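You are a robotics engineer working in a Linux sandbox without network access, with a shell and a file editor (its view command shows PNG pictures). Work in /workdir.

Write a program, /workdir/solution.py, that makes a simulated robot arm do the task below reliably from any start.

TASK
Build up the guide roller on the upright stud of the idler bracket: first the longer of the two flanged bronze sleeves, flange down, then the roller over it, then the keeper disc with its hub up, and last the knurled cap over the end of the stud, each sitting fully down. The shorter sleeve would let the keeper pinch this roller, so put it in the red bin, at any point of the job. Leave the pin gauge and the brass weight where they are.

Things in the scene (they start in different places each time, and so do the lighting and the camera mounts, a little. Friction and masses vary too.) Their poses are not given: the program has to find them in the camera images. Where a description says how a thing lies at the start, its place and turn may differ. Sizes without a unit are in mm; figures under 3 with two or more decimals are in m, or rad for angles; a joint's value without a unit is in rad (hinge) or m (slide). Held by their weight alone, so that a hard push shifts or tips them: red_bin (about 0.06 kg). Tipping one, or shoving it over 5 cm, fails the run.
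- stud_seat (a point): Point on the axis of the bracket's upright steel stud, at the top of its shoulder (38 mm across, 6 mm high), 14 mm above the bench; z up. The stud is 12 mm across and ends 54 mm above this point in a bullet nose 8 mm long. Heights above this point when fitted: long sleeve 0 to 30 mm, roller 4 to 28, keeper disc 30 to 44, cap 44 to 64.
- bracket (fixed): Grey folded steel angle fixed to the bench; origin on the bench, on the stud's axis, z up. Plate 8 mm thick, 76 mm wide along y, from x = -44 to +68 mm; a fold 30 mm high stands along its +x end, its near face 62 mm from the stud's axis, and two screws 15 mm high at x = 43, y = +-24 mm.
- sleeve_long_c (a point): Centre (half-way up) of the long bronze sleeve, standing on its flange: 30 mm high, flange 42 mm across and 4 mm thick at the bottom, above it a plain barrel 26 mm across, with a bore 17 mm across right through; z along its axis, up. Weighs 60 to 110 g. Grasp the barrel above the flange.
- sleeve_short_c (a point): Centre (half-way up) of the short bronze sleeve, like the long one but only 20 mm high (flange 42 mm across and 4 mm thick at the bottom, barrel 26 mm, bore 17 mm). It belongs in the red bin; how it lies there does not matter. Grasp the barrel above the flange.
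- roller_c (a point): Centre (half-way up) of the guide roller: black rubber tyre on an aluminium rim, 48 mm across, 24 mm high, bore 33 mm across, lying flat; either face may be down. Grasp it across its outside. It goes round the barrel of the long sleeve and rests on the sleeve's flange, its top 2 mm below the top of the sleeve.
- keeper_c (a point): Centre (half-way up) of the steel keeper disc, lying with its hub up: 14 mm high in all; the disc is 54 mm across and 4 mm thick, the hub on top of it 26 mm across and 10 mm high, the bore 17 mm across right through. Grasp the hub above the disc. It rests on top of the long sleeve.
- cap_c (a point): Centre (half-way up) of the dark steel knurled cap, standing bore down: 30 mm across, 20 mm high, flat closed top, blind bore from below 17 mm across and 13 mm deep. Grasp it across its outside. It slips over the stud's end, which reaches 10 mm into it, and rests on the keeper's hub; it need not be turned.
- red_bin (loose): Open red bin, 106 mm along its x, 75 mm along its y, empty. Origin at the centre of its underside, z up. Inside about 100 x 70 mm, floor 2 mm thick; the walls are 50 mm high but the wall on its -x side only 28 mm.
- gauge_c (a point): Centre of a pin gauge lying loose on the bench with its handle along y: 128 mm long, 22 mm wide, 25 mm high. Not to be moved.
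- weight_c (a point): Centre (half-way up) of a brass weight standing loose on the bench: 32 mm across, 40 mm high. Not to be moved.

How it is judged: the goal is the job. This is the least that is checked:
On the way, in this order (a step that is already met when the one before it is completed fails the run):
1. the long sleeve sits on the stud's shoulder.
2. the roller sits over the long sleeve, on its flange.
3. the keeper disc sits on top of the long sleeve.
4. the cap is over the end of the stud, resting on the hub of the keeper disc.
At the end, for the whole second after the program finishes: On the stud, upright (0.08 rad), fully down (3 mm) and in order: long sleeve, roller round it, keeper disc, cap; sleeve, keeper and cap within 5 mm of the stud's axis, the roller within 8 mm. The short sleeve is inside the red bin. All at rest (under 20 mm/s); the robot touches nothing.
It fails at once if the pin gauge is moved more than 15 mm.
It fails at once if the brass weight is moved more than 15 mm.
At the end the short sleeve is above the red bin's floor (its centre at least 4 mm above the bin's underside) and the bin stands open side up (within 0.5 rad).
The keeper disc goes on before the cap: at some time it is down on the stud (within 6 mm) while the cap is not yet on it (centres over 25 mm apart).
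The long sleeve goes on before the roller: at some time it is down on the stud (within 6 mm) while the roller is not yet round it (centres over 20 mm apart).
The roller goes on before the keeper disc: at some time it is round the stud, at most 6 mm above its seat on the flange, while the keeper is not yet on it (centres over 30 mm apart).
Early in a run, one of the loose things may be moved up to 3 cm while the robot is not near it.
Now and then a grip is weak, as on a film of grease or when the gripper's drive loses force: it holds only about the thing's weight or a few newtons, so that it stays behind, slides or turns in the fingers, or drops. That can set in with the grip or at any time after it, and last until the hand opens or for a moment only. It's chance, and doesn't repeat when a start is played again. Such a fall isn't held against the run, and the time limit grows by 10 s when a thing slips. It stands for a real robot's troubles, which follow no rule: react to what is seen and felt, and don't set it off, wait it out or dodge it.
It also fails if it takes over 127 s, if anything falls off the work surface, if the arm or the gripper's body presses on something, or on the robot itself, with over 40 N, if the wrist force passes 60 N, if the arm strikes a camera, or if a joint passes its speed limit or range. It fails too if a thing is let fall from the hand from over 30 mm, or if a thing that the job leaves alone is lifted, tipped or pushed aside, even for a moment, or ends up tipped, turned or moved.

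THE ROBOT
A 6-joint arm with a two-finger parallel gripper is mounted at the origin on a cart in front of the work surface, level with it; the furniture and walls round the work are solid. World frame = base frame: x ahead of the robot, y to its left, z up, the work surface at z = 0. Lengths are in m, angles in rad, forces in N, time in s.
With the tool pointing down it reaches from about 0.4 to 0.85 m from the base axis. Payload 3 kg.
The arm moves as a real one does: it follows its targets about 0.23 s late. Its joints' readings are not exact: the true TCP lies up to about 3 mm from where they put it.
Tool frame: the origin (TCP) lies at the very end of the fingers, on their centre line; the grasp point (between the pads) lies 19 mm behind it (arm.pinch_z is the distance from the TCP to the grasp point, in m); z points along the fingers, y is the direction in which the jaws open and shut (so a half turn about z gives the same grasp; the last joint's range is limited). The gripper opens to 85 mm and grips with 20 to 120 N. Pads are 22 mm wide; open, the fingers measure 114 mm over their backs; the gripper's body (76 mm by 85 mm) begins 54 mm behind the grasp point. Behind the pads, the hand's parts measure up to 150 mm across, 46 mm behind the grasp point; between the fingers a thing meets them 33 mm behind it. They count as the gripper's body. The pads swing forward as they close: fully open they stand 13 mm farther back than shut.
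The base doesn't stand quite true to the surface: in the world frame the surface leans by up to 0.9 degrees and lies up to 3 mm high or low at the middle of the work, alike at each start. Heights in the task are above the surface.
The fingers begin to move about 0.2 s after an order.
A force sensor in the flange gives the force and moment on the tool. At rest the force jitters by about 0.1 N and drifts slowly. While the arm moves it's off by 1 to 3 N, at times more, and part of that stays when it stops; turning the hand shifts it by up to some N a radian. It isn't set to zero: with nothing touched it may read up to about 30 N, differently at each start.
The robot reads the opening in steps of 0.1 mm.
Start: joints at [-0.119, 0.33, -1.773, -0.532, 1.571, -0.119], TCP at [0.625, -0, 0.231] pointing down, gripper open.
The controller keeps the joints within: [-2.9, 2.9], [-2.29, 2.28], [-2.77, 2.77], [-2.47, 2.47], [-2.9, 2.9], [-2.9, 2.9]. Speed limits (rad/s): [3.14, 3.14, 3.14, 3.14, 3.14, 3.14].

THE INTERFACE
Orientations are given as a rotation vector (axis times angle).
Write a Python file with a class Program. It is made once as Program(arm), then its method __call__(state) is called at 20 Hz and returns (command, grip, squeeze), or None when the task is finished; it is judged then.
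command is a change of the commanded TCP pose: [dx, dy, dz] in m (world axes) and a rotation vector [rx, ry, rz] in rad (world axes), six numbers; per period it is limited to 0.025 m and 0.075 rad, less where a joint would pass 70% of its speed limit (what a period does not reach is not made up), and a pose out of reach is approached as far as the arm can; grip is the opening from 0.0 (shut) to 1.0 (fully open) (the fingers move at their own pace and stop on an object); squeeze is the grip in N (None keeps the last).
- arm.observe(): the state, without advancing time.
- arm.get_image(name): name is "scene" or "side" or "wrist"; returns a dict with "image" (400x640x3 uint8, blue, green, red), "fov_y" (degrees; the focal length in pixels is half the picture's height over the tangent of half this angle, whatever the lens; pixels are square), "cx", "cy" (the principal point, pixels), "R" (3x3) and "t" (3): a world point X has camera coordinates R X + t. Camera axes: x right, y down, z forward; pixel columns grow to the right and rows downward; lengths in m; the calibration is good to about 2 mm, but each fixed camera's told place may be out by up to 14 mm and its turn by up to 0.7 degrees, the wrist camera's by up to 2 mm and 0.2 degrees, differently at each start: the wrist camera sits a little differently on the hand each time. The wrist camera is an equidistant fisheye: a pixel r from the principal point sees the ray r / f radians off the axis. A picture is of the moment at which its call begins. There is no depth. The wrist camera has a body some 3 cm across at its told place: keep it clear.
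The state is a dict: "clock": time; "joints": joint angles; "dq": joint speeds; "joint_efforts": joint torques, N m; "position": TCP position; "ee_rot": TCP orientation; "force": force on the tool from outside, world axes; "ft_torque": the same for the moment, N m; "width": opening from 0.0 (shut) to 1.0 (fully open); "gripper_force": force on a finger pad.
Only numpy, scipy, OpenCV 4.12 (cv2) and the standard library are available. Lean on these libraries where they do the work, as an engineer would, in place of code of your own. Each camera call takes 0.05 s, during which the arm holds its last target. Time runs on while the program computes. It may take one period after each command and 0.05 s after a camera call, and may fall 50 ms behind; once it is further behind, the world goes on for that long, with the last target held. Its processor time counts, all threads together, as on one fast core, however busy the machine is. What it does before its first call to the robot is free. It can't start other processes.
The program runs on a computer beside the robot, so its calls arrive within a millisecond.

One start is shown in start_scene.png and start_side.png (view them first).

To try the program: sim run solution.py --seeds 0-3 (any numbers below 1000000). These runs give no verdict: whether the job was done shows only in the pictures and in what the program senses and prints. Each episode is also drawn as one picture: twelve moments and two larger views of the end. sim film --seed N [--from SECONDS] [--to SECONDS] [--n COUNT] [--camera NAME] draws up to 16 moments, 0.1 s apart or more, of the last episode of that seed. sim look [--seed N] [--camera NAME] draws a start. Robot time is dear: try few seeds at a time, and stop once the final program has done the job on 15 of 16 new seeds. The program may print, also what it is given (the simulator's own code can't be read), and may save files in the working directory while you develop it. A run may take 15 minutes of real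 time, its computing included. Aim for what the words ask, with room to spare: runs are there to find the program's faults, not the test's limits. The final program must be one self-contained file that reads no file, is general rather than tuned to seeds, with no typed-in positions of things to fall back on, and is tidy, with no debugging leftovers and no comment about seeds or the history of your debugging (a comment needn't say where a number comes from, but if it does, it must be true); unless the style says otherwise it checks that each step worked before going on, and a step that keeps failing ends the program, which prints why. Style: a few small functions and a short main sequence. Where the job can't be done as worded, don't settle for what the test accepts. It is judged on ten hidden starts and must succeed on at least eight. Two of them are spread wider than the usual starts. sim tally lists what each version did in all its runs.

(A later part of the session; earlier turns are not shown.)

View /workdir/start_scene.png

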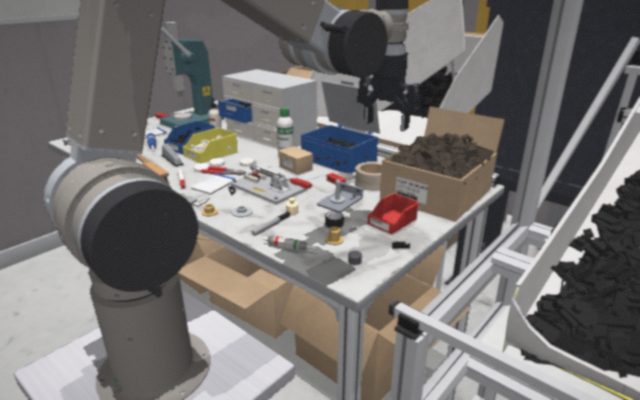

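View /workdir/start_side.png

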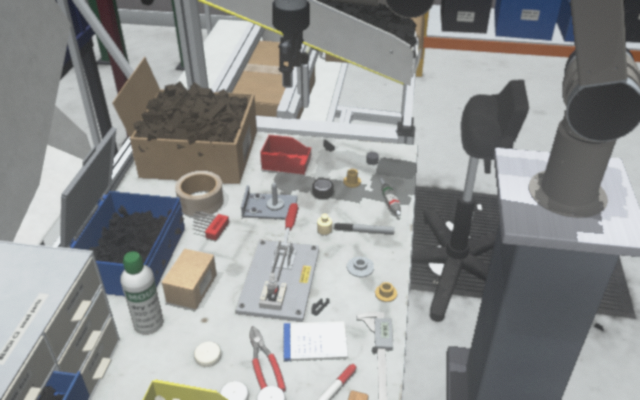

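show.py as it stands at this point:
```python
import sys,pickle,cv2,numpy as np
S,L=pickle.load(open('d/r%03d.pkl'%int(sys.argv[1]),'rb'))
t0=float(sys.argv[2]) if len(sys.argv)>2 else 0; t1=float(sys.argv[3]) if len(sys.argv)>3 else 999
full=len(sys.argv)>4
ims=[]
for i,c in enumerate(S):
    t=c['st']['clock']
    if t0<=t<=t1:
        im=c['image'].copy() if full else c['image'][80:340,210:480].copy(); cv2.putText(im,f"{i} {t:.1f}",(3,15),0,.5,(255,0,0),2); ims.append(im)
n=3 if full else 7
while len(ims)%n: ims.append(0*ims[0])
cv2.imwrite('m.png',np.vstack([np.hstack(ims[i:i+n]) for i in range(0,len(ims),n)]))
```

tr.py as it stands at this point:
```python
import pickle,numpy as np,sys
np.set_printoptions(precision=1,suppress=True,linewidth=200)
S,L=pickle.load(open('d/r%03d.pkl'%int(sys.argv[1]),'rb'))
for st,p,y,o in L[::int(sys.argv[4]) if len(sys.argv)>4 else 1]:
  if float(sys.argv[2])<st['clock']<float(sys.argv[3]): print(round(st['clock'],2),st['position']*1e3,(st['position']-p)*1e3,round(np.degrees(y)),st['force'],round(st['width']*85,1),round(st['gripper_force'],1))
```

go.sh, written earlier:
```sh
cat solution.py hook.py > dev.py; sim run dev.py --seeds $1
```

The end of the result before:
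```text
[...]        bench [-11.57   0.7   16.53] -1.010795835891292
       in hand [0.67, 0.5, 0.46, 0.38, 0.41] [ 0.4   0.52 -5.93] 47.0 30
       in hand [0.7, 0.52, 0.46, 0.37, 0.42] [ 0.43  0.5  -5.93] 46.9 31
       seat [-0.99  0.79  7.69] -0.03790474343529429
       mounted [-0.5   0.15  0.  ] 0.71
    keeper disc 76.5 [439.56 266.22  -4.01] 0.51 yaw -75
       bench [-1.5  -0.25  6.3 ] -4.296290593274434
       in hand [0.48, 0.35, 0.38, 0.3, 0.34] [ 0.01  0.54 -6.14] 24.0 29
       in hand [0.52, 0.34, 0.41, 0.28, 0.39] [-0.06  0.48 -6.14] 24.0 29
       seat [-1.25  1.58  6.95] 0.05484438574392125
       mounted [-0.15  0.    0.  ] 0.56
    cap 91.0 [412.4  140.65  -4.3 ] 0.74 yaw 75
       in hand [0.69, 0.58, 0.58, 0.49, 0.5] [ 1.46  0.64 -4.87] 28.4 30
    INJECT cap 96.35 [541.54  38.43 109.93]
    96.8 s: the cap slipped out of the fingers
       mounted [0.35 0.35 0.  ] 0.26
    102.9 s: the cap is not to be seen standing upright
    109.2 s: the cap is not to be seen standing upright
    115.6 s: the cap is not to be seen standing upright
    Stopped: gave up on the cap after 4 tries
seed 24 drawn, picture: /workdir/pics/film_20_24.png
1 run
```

```bash
cd /workdir; python3 show.py 10 96 103 f; sim film --seed 24 --from 30.7 --to 32.2 --n 8 --camera side
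```

View /workdir/m.png

```text
picture: /workdir/pics/part_0_24.png
```

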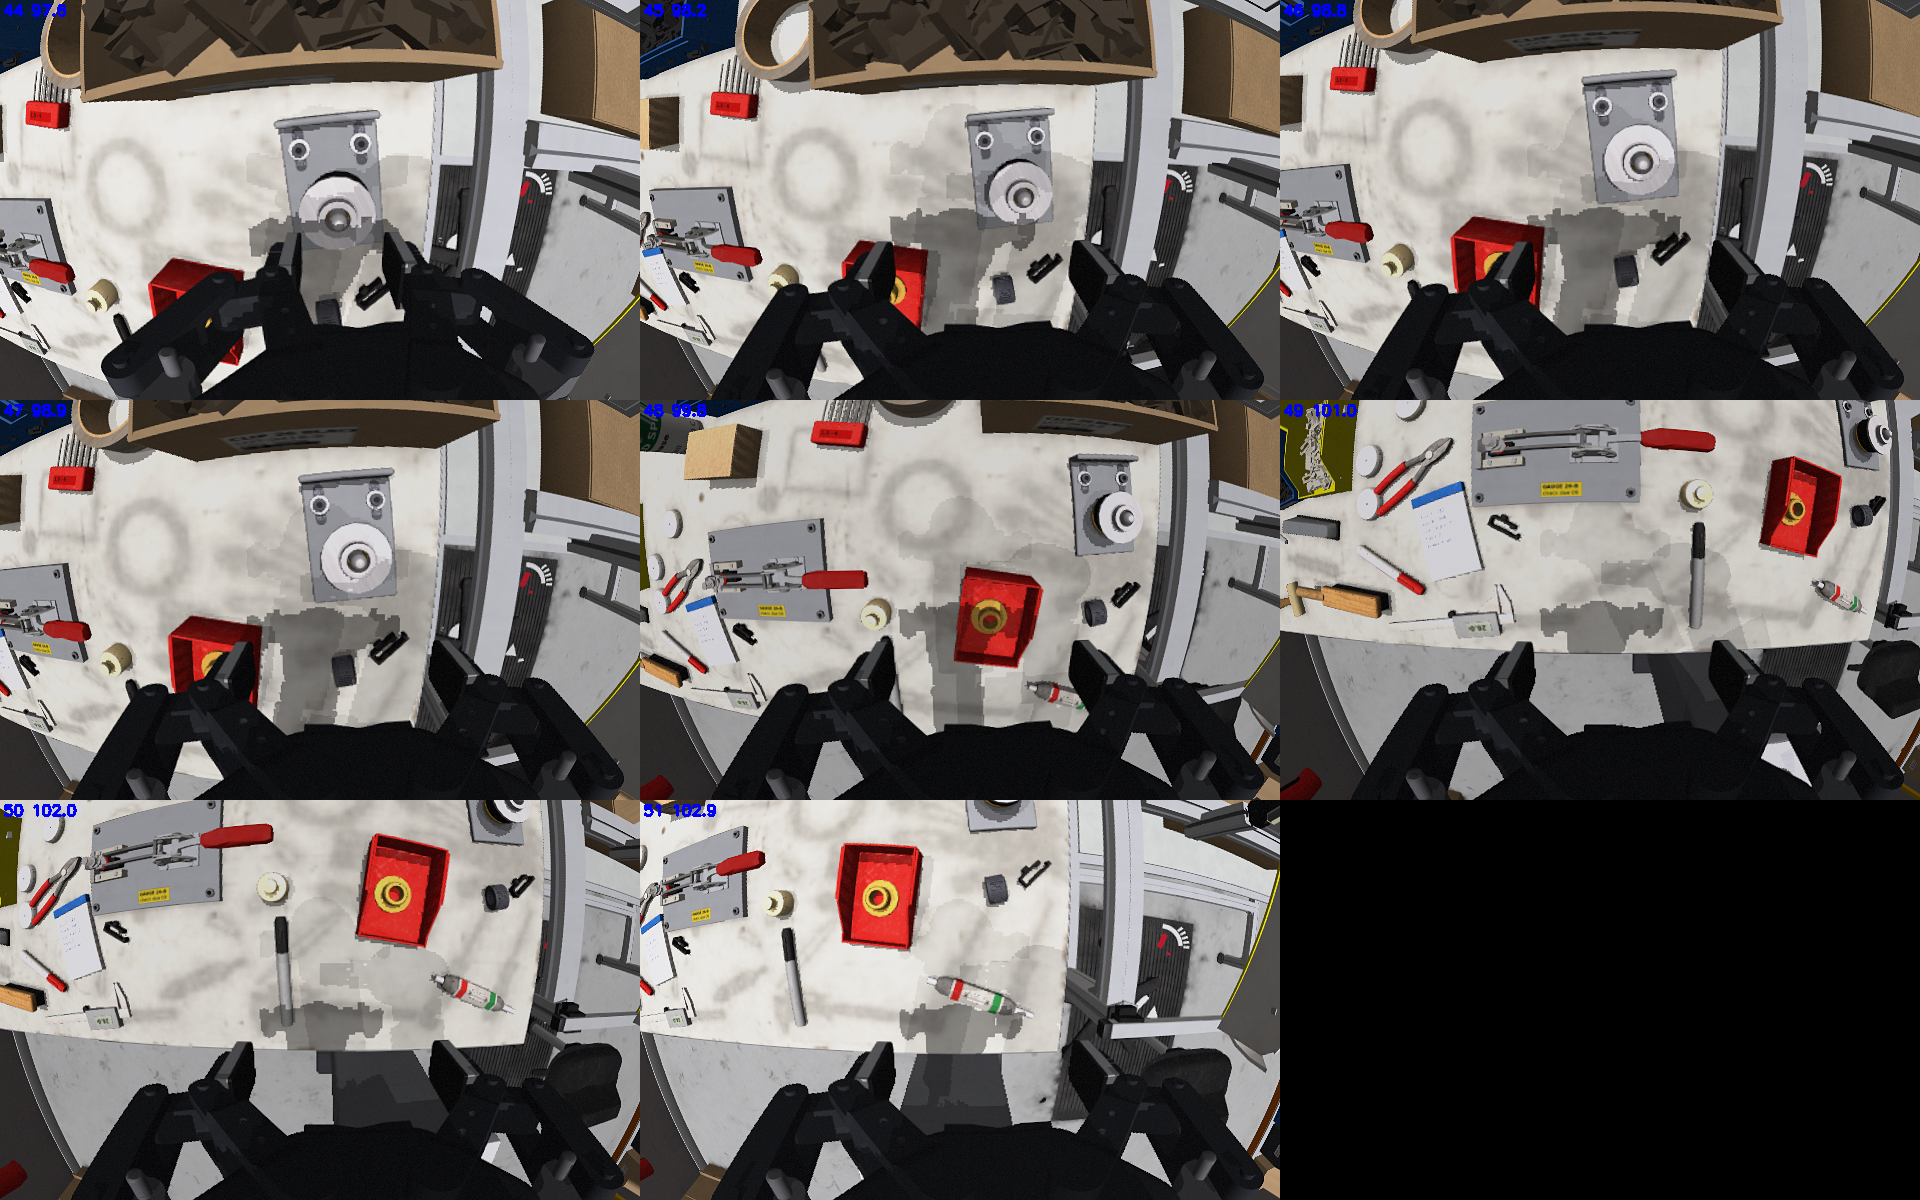

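```bash
cd /workdir; sh go.sh 30-37 > o1.txt; grep -E "^seed.*(ran|stopped)|peaks|d/r| s: |Done|Stopped|Trace|Error" o1.txt; grep -E "mounted" o1.txt | paste - - - -;  grep -E "seat" o1.txt | awk '{printf "%.1f ", $NF}'; grep "in hand" o1.txt | awk '$NF<25'
```

```text
seed 30: ran (76.25 s, 0.75 s of it while the program computed)
  peaks (forces smoothed over 0.04 s; joint_speed as a share of its limit): {'wrist_N': 18.94, 'joint_speed': 0.45}
    d/r012.pkl
    16.4 s: the short sleeve does not go into the bin
    36.2 s: the short sleeve does not go into the bin
    55.6 s: the short sleeve does not go into the bin
    75.0 s: the short sleeve does not go into the bin
    Stopped: gave up on the short sleeve after 4 tries
seed 31: ran (76.13 s, 1.28 s of it while the program computed)
  peaks (forces smoothed over 0.04 s; joint_speed as a share of its limit): {'wrist_N': 15.39, 'joint_speed': 0.5}
    d/r013.pkl
    Done: the roller is built up and the short sleeve is in the bin.
seed 32: ran (76.13 s, 0.93 s of it while the program computed)
  peaks (forces smoothed over 0.04 s; joint_speed as a share of its limit): {'wrist_N': 15.73, 'joint_speed': 0.48}
    d/r014.pkl
    Done: the roller is built up and the short sleeve is in the bin.
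seed 33: ran (78.33 s, 1.38 s of it while the program computed)
  peaks (forces smoothed over 0.04 s; joint_speed as a share of its limit): {'wrist_N': 15.39, 'joint_speed': 0.47}
    d/r011.pkl
    Done: the roller is built up and the short sleeve is in the bin.
seed 34: ran (78.03 s, 1.23 s of it while the program computed)
  peaks (forces smoothed over 0.04 s; joint_speed as a share of its limit): {'wrist_N': 16.22, 'joint_speed': 0.53}
    d/r015.pkl
    Done: the roller is built up and the short sleeve is in the bin.
seed 35: ran (83.03 s, 1.33 s of it while the program computed)
  peaks (forces smoothed over 0.04 s; joint_speed as a share of its limit): {'wrist_N': 13.52, 'joint_speed': 0.51}
    d/r016.pkl
    69.0 s: the cap slipped out of the fingers
    Done: the roller is built up and the short sleeve is in the bin.
seed 36: ran (83.69 s, 1.59 s of it while the program computed)
  peaks (forces smoothed over 0.04 s; joint_speed as a share of its limit): {'wrist_N': 20.93, 'joint_speed': 0.53}
    d/r017.pkl
    Done: the roller is built up and the short sleeve is in the bin.
seed 37: ran (74.53 s, 1.38 s of it while the program computed)
  peaks (forces smoothed over 0.04 s; joint_speed as a share of its limit): {'wrist_N': 14.97, 'joint_speed': 0.48}
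    d/r018.pkl
    Done: the roller is built up and the short sleeve is in the bin.
       mounted [-0.35 -0.65  0.  ] 0.62	       mounted [-1.5  -0.35  0.  ] 0.71	       mounted [ 0.   -0.35  0.  ] 0.52	       mounted [ 0.85 -0.35  0.  ] 0.73
       mounted [-0.5 -0.5  0. ] 0.56	       mounted [0.8 0.  0. ] 0.73	       mounted [ 1.15 -0.35  0.  ] 0.46	       mounted [0.35 0.35 0.  ] 0.72
       mounted [-0.65 -0.3   0.  ] 0.63	       mounted [-0.85 -0.15  0.  ] 0.74	       mounted [-0.15 -2.3   0.  ] 0.51	       mounted [1.15 0.15 0.  ] 0.73
       mounted [-0.65 -0.3   0.  ] 0.57	       mounted [-0.65 -0.35  0.  ] 0.71	       mounted [ 0.65 -0.15  0.  ] 0.52	       mounted [0.85 0.   0.  ] 0.7
       mounted [-0.15  0.15  0.  ] 0.63	       mounted [-0.85  0.15  0.  ] 0.67	       mounted [ 1.5  -0.15  0.  ] 0.48	       mounted [1.15 0.   0.  ] 0.67
       mounted [-0.5  0.5  0. ] 0.59	       mounted [-2.85  2.35  0.  ] 0.7	       mounted [0.85 0.2  0.  ] 0.55	       mounted [1.  0.5 0. ] 0.69
       mounted [ 0.   -0.85  0.  ] 0.64	       mounted [-1.   -0.65  0.  ] 0.69	       mounted [1.15 0.   0.  ] 0.5	       mounted [0.85 0.   0.  ] 0.73
0.9 0.8 1.7 -0.9 2.0 -1.1 0.3 1.1 2.7 1.0 -2.2 -0.9 3.8 -0.1 0.0 0.3 1.9 1.4 0.3 1.1 4.0 3.8 3.7 3.7 3.8 3.7 0.3 0.4 1.2 2.8 0.1 1.4        in hand [0.51, 0.33, 0.4, 0.3, 0.35] [-0.71 -0.99 -6.13] 24.2 15
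```

```bash
cd /workdir; grep -A8 "r012" o1.txt; grep -A28 "r017" o1.txt; grep -A32 r016 o1.txt | tail -12; python3 tr.py 12 15 16.6 2; python3 show.py 12 0 17 f
```

View /workdir/m.png

```text
    d/r012.pkl
    short sleeve 7.5 [459.48 106.04   0.  ] 0.62 yaw 38
       bench [-3.05 -0.18 12.19] -3.7754796499562775
       in hand [0.58, 0.47, 0.43, 0.45, 0.37] [ 1.68 -1.06 -7.15] 24.4 29
    bin [609.26 185.51   0.  ] 174.80557250976562
    16.4 s: the short sleeve does not go into the bin
    short sleeve 27.2 [460.62 106.11  -3.78] 0.65 yaw 38
       bench [-2.85 -0.8  10.19] -3.718008301888901
       in hand [0.59, 0.48, 0.42, 0.45, 0.38] [ 1.53 -0.94 -7.16] 24.5 29
    d/r017.pkl
    short sleeve 8.7 [387.57 275.85   0.  ] 0.67 yaw 38
       bench [-1.89 -0.67  7.65] -5.541694453088993
       in hand [0.61, 0.49, 0.45, 0.47, 0.39] [ 0.92 -1.73 -7.17] 24.7 29
    bin [636.94 100.24   0.  ] 167.47119140625
       bronze 1103
    stud [579.47  -8.27  -5.54] 0.6999011365909709 45.0
    long sleeve 26.9 [474.85 -66.89  -5.54] 0.65 yaw 22
       bench [-2.02  0.3   6.61] -2.7165312095035365
       in hand [0.65, 0.53, 0.43, 0.44, 0.32] [  0.99  -1.82 -12.17] 24.8 29
       in hand [0.63, 0.52, 0.43, 0.43, 0.33] [  1.03  -1.82 -12.17] 24.8 29
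       seat [-1.43  1.57  8.45] 4.018564912592681
       mounted [-0.5  0.5  0. ] 0.59
    roller 40.3 [448.71 105.74  -2.72] 0.75 yaw 38
       in hand [0.67, 0.48, 0.46, 0.36, 0.42] [ 0.94 -1.7  -4.67] 46.0 31
       in hand [0.66, 0.49, 0.45, 0.37, 0.42] [ 0.94 -1.71 -4.67] 46.0 31
       seat [-1.47  1.41 10.63] 3.772513799037789
       seat [-3.5   2.06 12.27] 3.740719865579365
       seat [-2.85  0.63 11.84] 3.7453970363248885
       seat [-2.03  1.48 11.73] 3.756989344628984
       seat [-3.06  0.9  16.51] 3.6516345342193883
       mounted [-2.85  2.35  0.  ] 0.7
    keeper disc 60.6 [418.08 373.43  -5.54] 0.47 yaw 82
       bench [-2.58 -0.8   7.86] -4.825690017865373
       in hand [0.49, 0.35, 0.38, 0.29, 0.34] [ 0.67 -1.74 -6.17] 24.0 29
       in hand [0.54, 0.34, 0.42, 0.3, 0.39] [ 0.58 -1.8  -6.17] 24.0 29
       seat [-1.64  0.81  6.28] 0.31956515471215363
       mounted [0.85 0.2  0.  ] 0.55
    cap 74.1 [491.85  30.99  -2.72] 0.77 yaw 38
       in hand [0.56, 0.36, 0.41, 0.33, 0.36] [ 1.42 -1.04 -6.15] 23.7 29
       seat [-2.15  0.36  9.11] 0.28327530873008266
       mounted [ 1.5  -0.15  0.  ] 0.48
    cap 65.1 [518.92 117.31  -1.92] 0.8 yaw -53
       in hand [0.72, 0.54, 0.55, 0.48, 0.49] [ 1.39 -1.41 -4.92] 28.3 30
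    69.0 s: the cap slipped out of the fingers
    cap 73.2 [521.38 117.1   -1.92] 0.65 yaw 45
       in hand [0.71, 0.57, 0.52, 0.5, 0.46] [ 1.96 -1.36 -4.91] 28.3 30
       in hand [0.68, 0.53, 0.54, 0.47, 0.44] [ 2.04 -1.29 -4.91] 28.3 30
       seat [-1.44  1.13  6.64] 1.0516256315114962
       mounted [1.15 0.   0.  ] 0.67
    Done: the roller is built up and the short sleeve is in the bin.
15.05 [616.7 137.6 111.5] [  7.4 -48.   26.5] 85 [ 1.5 -8.4  9. ] 24.3 29.5
15.15 [613.5 156.   99.5] [  4.3 -29.6  14.5] 85 [ 1.9 -9.   8.4] 24.3 29.5
15.25 [610.5 169.2  90.5] [  1.2 -16.3   5.5] 85 [ 0.  -9.5  7.5] 24.3 29.5
15.35 [610.2 176.9  87.4] [ 0.9 -8.6  2.4] 85 [ 1.9 -8.7  8.1] 24.3 29.5
15.45 [609.9 181.1  86.2] [ 0.6 -4.4  1.2] 85 [ 0.7 -7.6  7.1] 24.3 29.5
15.55 [609.7 183.3  85.7] [ 0.4 -2.2  9.5] 85 [ 1.  -8.9  7.9] 24.3 29.5
15.65 [609.7 184.5  84.8] [ 0.4 -1.  22.2] 85 [ 0.8 -8.3  9. ] 24.3 29.5
15.75 [610.5 185.2  80. ] [ 1.2 -0.3 20. ] 85 [ 1.2 -7.9  8.3] 24.3 29.5
15.85 [611.3 185.6  72.2] [ 2.   0.1 12.2] 85 [ 1.3 -8.7  8.1] 24.3 29.5
15.95 [611.7 185.8  66.9] [2.4 0.3 6.9] 85 [ 1.7 -8.6  7.6] 24.3 29.5
16.05 [611.9 186.   64.5] [2.7 0.4 4.5] 85 [ 1.7 -8.7  8.1] 24.3 29.5
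16.15 [611.3 185.8  62.9] [2.1 0.3 4.4] 85 [ 3.5 -9.  10. ] 24.3 29.6
16.25 [611.1 185.5  62.2] [ 1.8 -0.   6.7] 85 [  5.3 -10.5  11.4] 24.3 29.7
16.35 [611.1 185.5  61.1] [ 1.9 -0.   8.6] 85 [  7.9 -11.4  12.7] 24.3 29.9
16.45 [611.4 185.5  59.3] [ 2.1 -0.  -4.4] 85 [ 12.3 -11.9  11. ] 24.3 29.8
16.55 [611.4 185.5  58.6] [  2.2  -0.  -19.9] 85 [ 12.8 -12.7   7.9] 24.3 29.6
```

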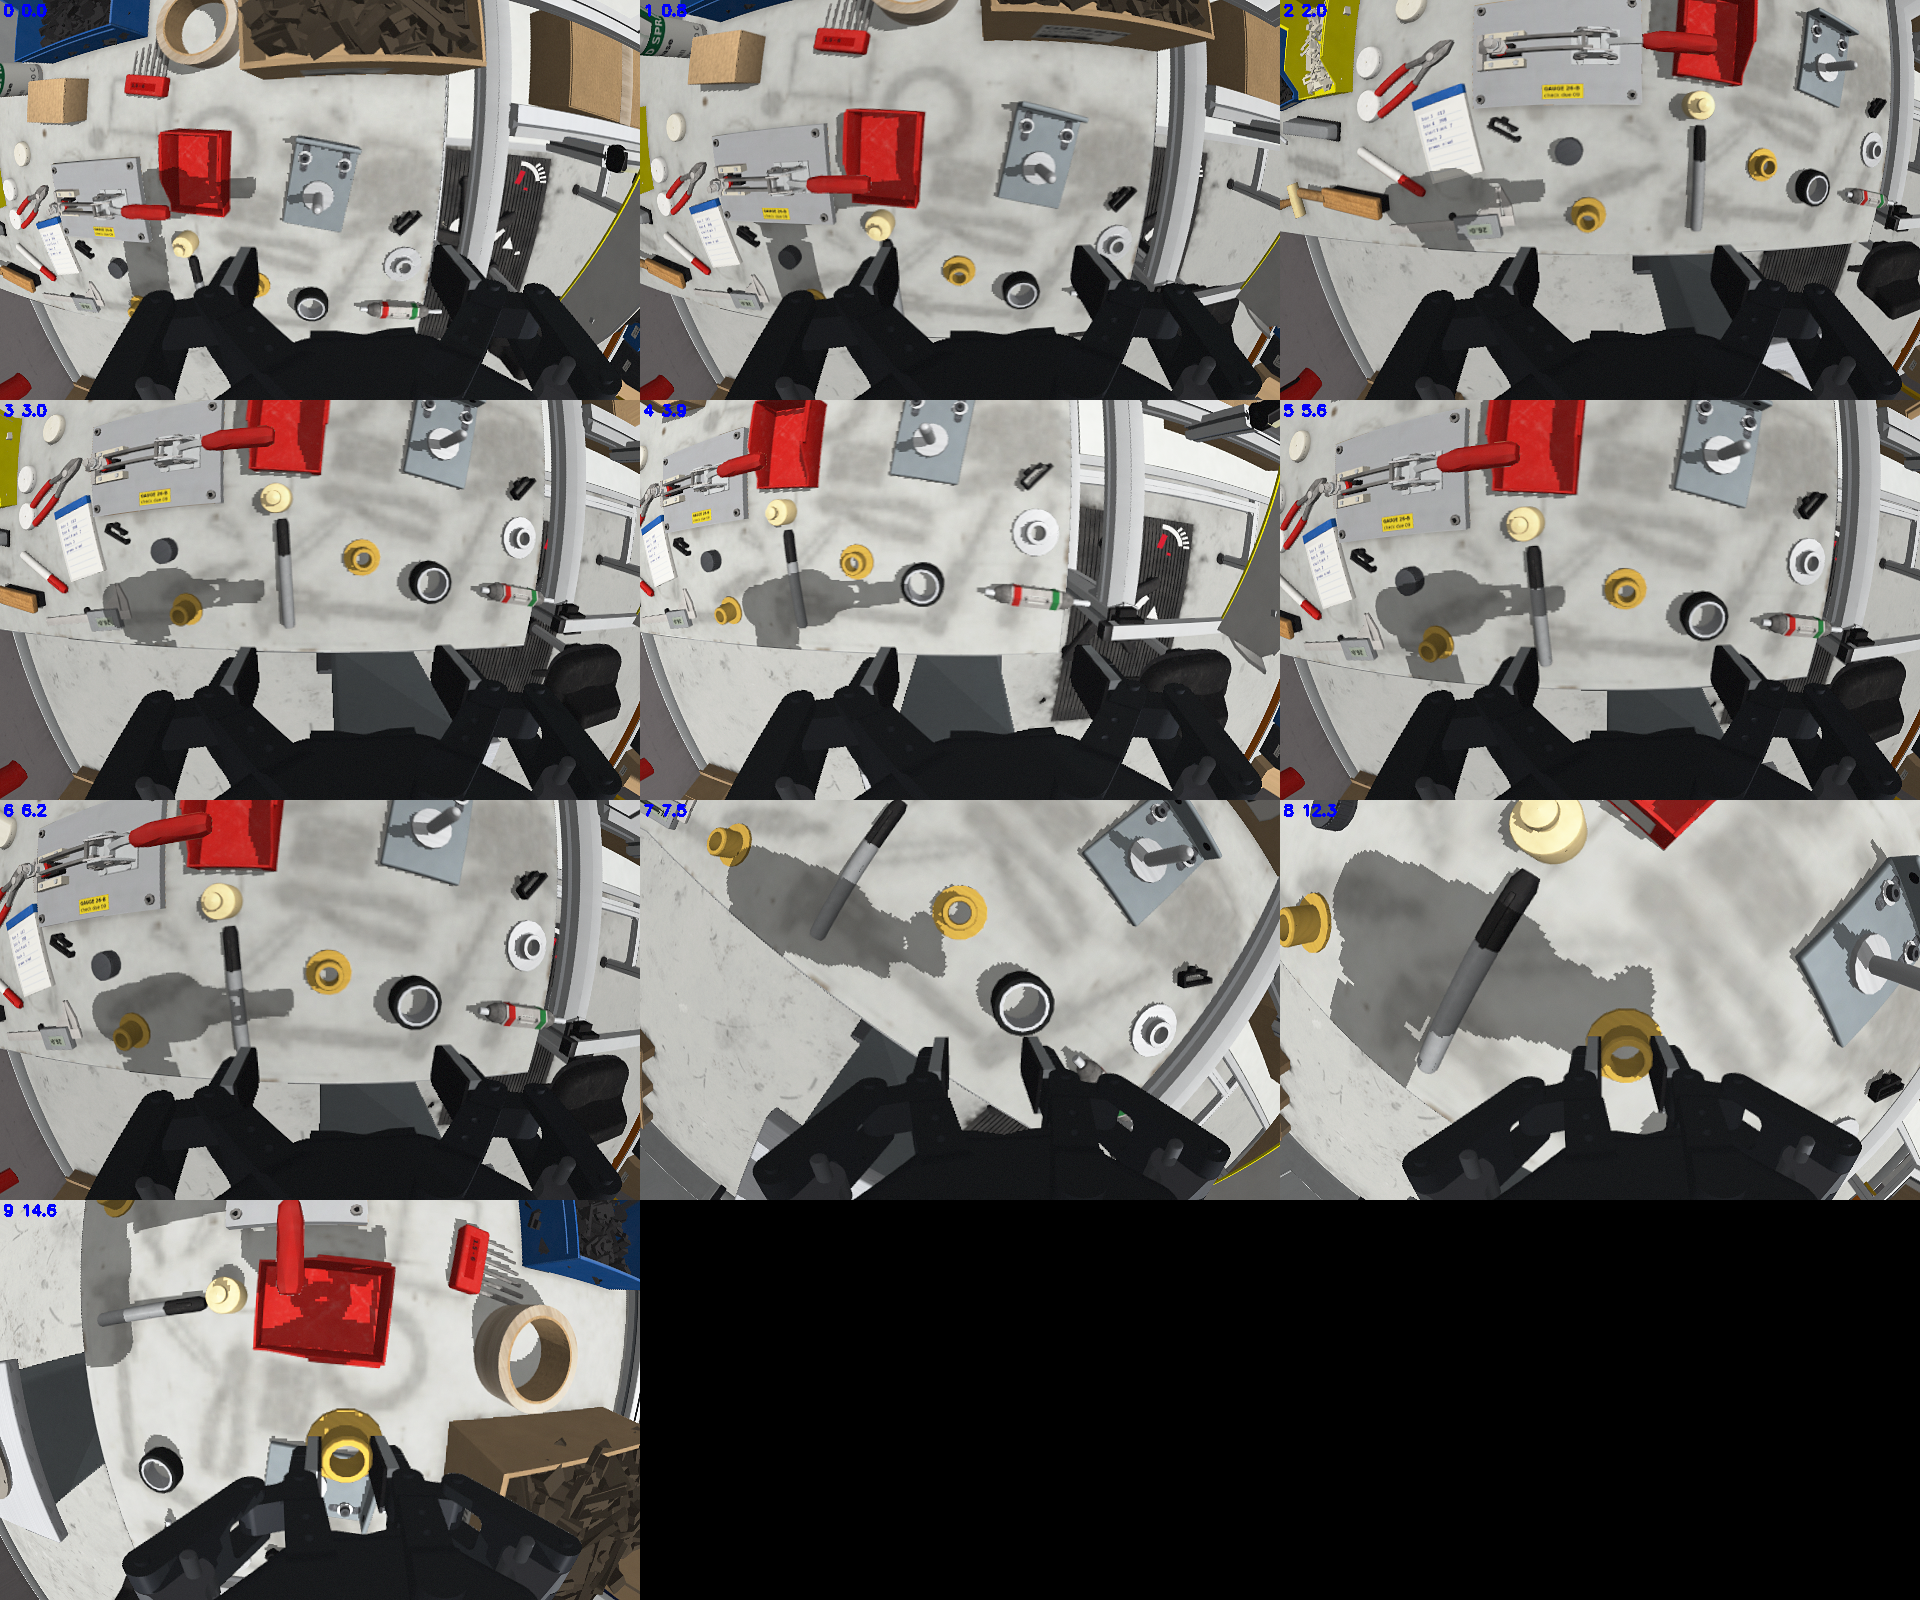

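```bash
cd /workdir; python3 - <<'E'
import pickle,numpy as np,glob
from scipy.spatial.transform import Rotation as Ro
for f in sorted(glob.glob('d/r*.pkl'))[4:]:
    S,L=pickle.load(open(f,'rb'))
    e=[(np.linalg.norm(st['position']-p)*1e3, np.degrees((Ro.from_rotvec(st['ee_rot'])*(Ro.from_rotvec([0,0,y])*Ro.from_rotvec([np.pi,0,0])).inv()).magnitude())) for i,(st,p,y,o) in enumerate(L) if i>9 and np.allclose(L[i-8][1],p)]
    dq=np.abs([l[0]['dq'] for l in L]).max(0); q=np.array([l[0]['joints'] for l in L])
    print(f,np.round(np.median(e,0),2),np.round(np.median(e[-8:],0),2),dq.round(2),q.min(0).round(2)[1:4])
E
```

```bash
cd /workdir; sed -n '/^# -* the job/,$p' solution.py
```

```text
d/r004.pkl [1.99 0.12] [2.03 0.14] [0.83 0.78 0.59 0.8  0.02 1.46] [-0.09 -2.4  -1.37]
d/r005.pkl [1.69 0.09] [1.95 0.07] [0.77 1.34 1.1  1.37 0.01 1.7 ] [-0.09 -2.61 -1.79]
d/r006.pkl [1.8 0.1] [1.93 0.06] [0.77 1.1  1.11 1.12 0.03 1.65] [-0.09 -2.62 -1.65]
d/r007.pkl [1.88 0.13] [1.66 0.07] [0.84 1.09 1.15 1.11 0.11 1.93] [-0.09 -2.66 -1.63]
d/r008.pkl [0.81 0.04] [0.77 0.03] [0.77 0.68 0.98 0.66 0.01 0.77] [-0.09 -2.55 -1.08]
d/r009.pkl [1.89 0.11] [1.68 0.07] [0.77 1.26 0.9  1.29 0.01 1.73] [-0.09 -2.63 -1.75]
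d/r010.pkl [1.45 0.1 ] [0.83 0.05] [0.77 1.25 1.   1.27 0.02 1.86] [-0.09 -2.62 -1.74]
d/r011.pkl [1.7  0.08] [1.87 0.06] [0.77 1.2  0.69 1.23 0.02 1.49] [-0.09 -2.73 -1.73]
d/r012.pkl [2.15 0.15] [0.99 0.05] [0.77 1.04 1.11 1.06 0.03 1.41] [-0.09 -2.62 -1.62]
d/r013.pkl [1.98 0.13] [1.79 0.06] [0.77 1.11 1.04 1.13 0.05 1.56] [-0.09 -2.69 -1.65]
d/r014.pkl [1.82 0.11] [1.8  0.08] [0.77 1.2  1.18 1.23 0.01 1.49] [-0.09 -2.64 -1.71]
d/r015.pkl [1.71 0.09] [1.79 0.08] [0.8  1.42 1.06 1.45 0.01 1.65] [-0.09 -2.69 -1.84]
d/r016.pkl [1.94 0.13] [1.71 0.06] [0.77 1.22 1.18 1.25 0.01 1.6 ] [-0.09 -2.73 -1.73]
d/r017.pkl [1.82 0.11] [1.93 0.07] [0.84 1.09 0.78 1.11 0.01 1.68] [-0.09 -2.65 -1.64]
d/r018.pkl [1.93 0.11] [1.82 0.07] [0.77 0.98 0.88 1.   0.02 1.5 ] [-0.09 -2.62 -1.57]
```

```text
# ---------------------------------------------------------------- the job

class Job:
    """The steps of the job, and where things were last seen."""

    def __init__(self, hand):
        self.hand, self.places, self.homes, self.blocked, self.felt = hand, {}, {}, [], []

    def find_everything(self):
        self.overview = yield from survey(self.hand)
        for part in (LONG, SHORT, ROLLER, CAP, STUD, KEEPER):
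            place = find(part, self.overview, SEARCH_AREA, self.places.values())
            if place is not None:
                self.places[part] = place
        if STUD not in self.places:
            raise Failure("the stud is not to be seen")
        self.bin = find_bin(self.overview, SEARCH_AREA)[0]

    def measure_stud(self):
        """Finds the stud's axis from close by, and a yaw with room for the fingers there."""
        taken, guess = list(self.places.values()), self.places[STUD]
        while guess is not None:
            guess = at_height(guess, self.bench_height(guess))
            view = yield from look_down_on(self.hand, guess, 0.0, CARRY_HEIGHT)
            self.stud_yaw = clearest_yaw(tall_clutter(view, guess), guess, clear_opening(ROLLER))
            if self.stud_yaw:
                view = yield from look_down_on(self.hand, guess, self.stud_yaw, CARRY_HEIGHT)
            self.stud, score = fit(STUD, view, guess, 9 * MM)
            print("stud", self.stud / MM, score, np.degrees(self.stud_yaw))
            if score > 0.46:
                self.places[STUD] = self.stud
                return
            taken.append(guess)
            guess = find(STUD, self.overview, SEARCH_AREA, taken)
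        raise Failure("nothing looks like the stud from close by")

    def locate(self, part):
        """Finds a part afresh, near its last place or else anywhere. Returns its place and two close views."""
        for _ in range(2):
            if part in self.places:
                views = yield from look_twice(self.hand, self.places[part])
                place = find(part, views, around(self.places[part], 0.06), [self.places[STUD]])
                if place is not None:
                    return place, views
            if _ == 0:
                place = find(part, (yield from survey(self.hand)), SEARCH_AREA, [self.places[STUD]])
                self.places.pop(part, None)
                if place is not None:
                    self.places[part] = place
        raise Failure(f"the {part.name} is not to be seen standing upright")

    def bench_height(self, place):
        """The bench's height where it was felt nearest to a place."""
        return min(self.felt, key=lambda p: np.hypot(*(p - place)[:2]), default=np.zeros(3))[2]

    def reach_down(self, part, place):
        """Brings the open fingers down beside a part. Returns the height of the part's base."""
        hand, bench = self.hand, self.bench_height(place)
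        retreat = pad_retreat(clear_opening(part))
        undisturbed = np.hypot(*(self.homes.setdefault(part, place) - place)[:2]) < 0.012
        yield from hand.move(at_height(place, 0.07), within=0.012)
        yield from hand.move(at_height(place, 0.045), within=5 * MM)
        landing = bench + part.ledge * MM - retreat
        if undisturbed and not part.ledge:
            touch = yield from hand.feel_down(landing + 10 * MM, landing + part.grip_height * MM)
            if touch is None:
                return bench
        else:
            touch = yield from hand.feel_down(landing + (5 if undisturbed else 18) * MM, landing - 12 * MM)
        base = bench + hand.position[2] - landing
        print("   bench", touch, base / MM)
        if touch is None or base > bench + (6 if undisturbed else 18) * MM:
            self.blocked.append(hand.yaw)
            raise Failure(f"the fingers do not get down beside the {part.name}")
        if undisturbed and part.ledge:
            self.felt.append(at_height(place, base))
        return base

    def pick(self, part):
        """Grasps and lifts a part. Returns its base in the hand's frame."""
        hand, opening = self.hand, clear_opening(part)
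        place, views = yield from self.locate(part)
        place = self.places[part] = fit(part, views[1], at_height(place, 0), 6 * MM)[0]
        clutter = np.vstack([low_clutter(views, place, (part.tubes[0][1] + 6) * MM), tall_clutter(views[1], place)])
        yaw = clearest_yaw(clutter, place, opening, self.blocked)
        hand.opening = opening
        view = yield from look_down_on(hand, place, yaw, 0.09)
        place, score = fit(part, view, at_height(place, self.bench_height(place)), 6 * MM)
        print(part.name, round(hand.state["clock"], 1), place / MM, round(score, 2), "yaw", round(np.degrees(yaw)))
        base = yield from self.reach_down(part, place)
        yield from hand.move(at_height(place, base + part.grip_height * MM - pad_retreat(part.grip_width * MM)))
        yield from hand.grasp(part)
        seen = in_hand(hand, part, hand.position[2] - base)
        aimed = turned(yaw).T @ (place - hand.position)
        yield from hand.rise()
        return np.r_[(seen[0] + aimed[0]) / 2, seen[1:]], seen

    def check_grip(self, part, offset, seen):
        """The held part's offset, allowing for a slide down the fingers, which looks like a shift along x."""
        slide = (in_hand(self.hand, part, -seen[2]) - seen)[0] * CAMERA[2] / CAMERA[0]
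        return offset - slide * UP * (slide > 2 * MM)

    def bin_part(self, part):
        hand = self.hand
        offset, _ = yield from self.pick(part)
        side = np.pi / 2 * (1 if hand.yaw >= 0 else -1)
        view = yield from look_down_on(hand, self.bin, side, 0.13)
        self.bin, heading = find_bin([view], around(self.bin, 0.11))
        print("bin", self.bin / MM, np.degrees(heading))
        yaw = side + (heading + np.pi / 2) % np.pi - np.pi / 2
        yield from hand.move(at_height(self.bin, 0.085), yaw, within=4 * MM)
        yield from hand.move(at_height(self.bin, 0.06), within=4 * MM)
        touch = yield from hand.feel_down(0.0, self.bench_height(self.bin) + 0.009 - offset[2])
        if touch is not None and hand.position[2] + offset[2] > 0.02:
            raise Failure(f"the {part.name} does not go into the bin")
        yield from hand.set_fingers(clear_opening(part))
        yield from hand.rise()
        if not self.is_binned():
            raise Failure(f"the {part.name} is not in the bin")

    def is_binned(self):
        n = colour_mask(self.hand.look(), grid(*around(self.bin, 0.035), MM, 0.01), "bronze").sum()
        print("   bronze", n)
        return n > 300

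    def lower_onto_stud(self, part, z):
        """Lowers the held part to its seat, at TCP height z, giving way sideways where it catches."""
        hand = self.hand
        for _ in range(5):
            force = yield from hand.feel_down(z + 5 * MM, z - 12 * MM)
            excess = hand.position[2] - z
            print("   seat", force, excess / MM)
            if force is None:
                raise Failure(f"the {part.name} found no seat")
            if excess < (7 if part is LONG else 3.5) * MM:
                return
            yield from hand.move(hand.target + 3 * MM * UP)
            yield from hand.move(hand.target + 1.5 * MM * np.r_[force[:2], 0] / np.hypot(*force[:2]))
        if excess > 7 * MM:
            raise Failure(f"the {part.name} does not go down the stud")

    def mount(self, part):
        hand = self.hand
        offset, seen = yield from self.pick(part)
        yield from hand.move(at_height(self.stud - turned(self.stud_yaw) @ offset, CARRY_HEIGHT), self.stud_yaw, within=6 * MM)
        offset = turned(self.stud_yaw) @ self.check_grip(part, offset, seen)
        yield from hand.move(at_height(self.stud, STUD_TIP + 8 * MM) - offset)
        yield from self.lower_onto_stud(part, self.stud[2] + part.seat * MM - offset[2])
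        if part is LONG:
            self.stud[2] = hand.position[2] + offset[2] - part.seat * MM
        yield from hand.set_fingers(clear_opening(part))
        yield from hand.rise()
        if not self.is_mounted(part):
            raise Failure(f"the {part.name} is not on its seat")

    def is_mounted(self, part):
        seat = self.stud + part.seat * MM * UP
        place, score = fit(part, self.hand.look(), seat, 6 * MM)
        print("   mounted", (place - seat) / MM, round(score, 2))
        return score > 0.42 and np.linalg.norm(place - seat) < (8 if part is ROLLER else 5.5) * MM

    def recover(self, part):
        """Empties the hand after a failed step. Tells whether the part is where it belongs after all."""
        hand = self.hand
        if hand.held:
            yield from hand.rise()
            yield from hand.move(at_height(self.homes[part], CARRY_HEIGHT))
            yield from hand.move(at_height(self.homes[part], 0.05))
            yield from hand.feel_down(0.02, -0.01)
        self.places[part] = at_height(hand.position, 0)
        yield from hand.set_fingers(clear_opening(part))
        yield from hand.rise()
        goal = self.bin if part is SHORT else self.stud
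        if np.hypot(*(hand.position - goal)[:2]) > 0.08:
            return False
        yield from hand.move(at_height(goal, CARRY_HEIGHT), within=5 * MM)
        return self.is_binned() if part is SHORT else self.is_mounted(part)

    def insist(self, step, part):
        """Repeats a step with a part until it has worked."""
        self.blocked, failed = [], False
        for _ in range(TRIES):
            try:
                if not (failed and (yield from self.recover(part))):
                    yield from step(part)
                return
            except Failure as failure:
                print(f"{self.hand.state['clock']:.1f} s: {failure}")
                failed = True
        raise Failure(f"gave up on the {part.name} after {TRIES} tries")

    def run(self):
        yield from self.find_everything()
        yield from self.insist(self.bin_part, SHORT)
        yield from self.measure_stud()
        for part in (LONG, ROLLER, KEEPER, CAP):
            yield from self.insist(self.mount, part)
        print("Done: the roller is built up and the short sleeve is in the bin.")


class Program:
    def __init__(self, arm):
        self.hand = Hand(arm)
        self.steps = Job(self.hand).run()

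    def __call__(self, state):
        self.hand.state = state
        try:
            return next(self.steps, None)
        except Failure as failure:
            print("Stopped:", failure)
            return None
```

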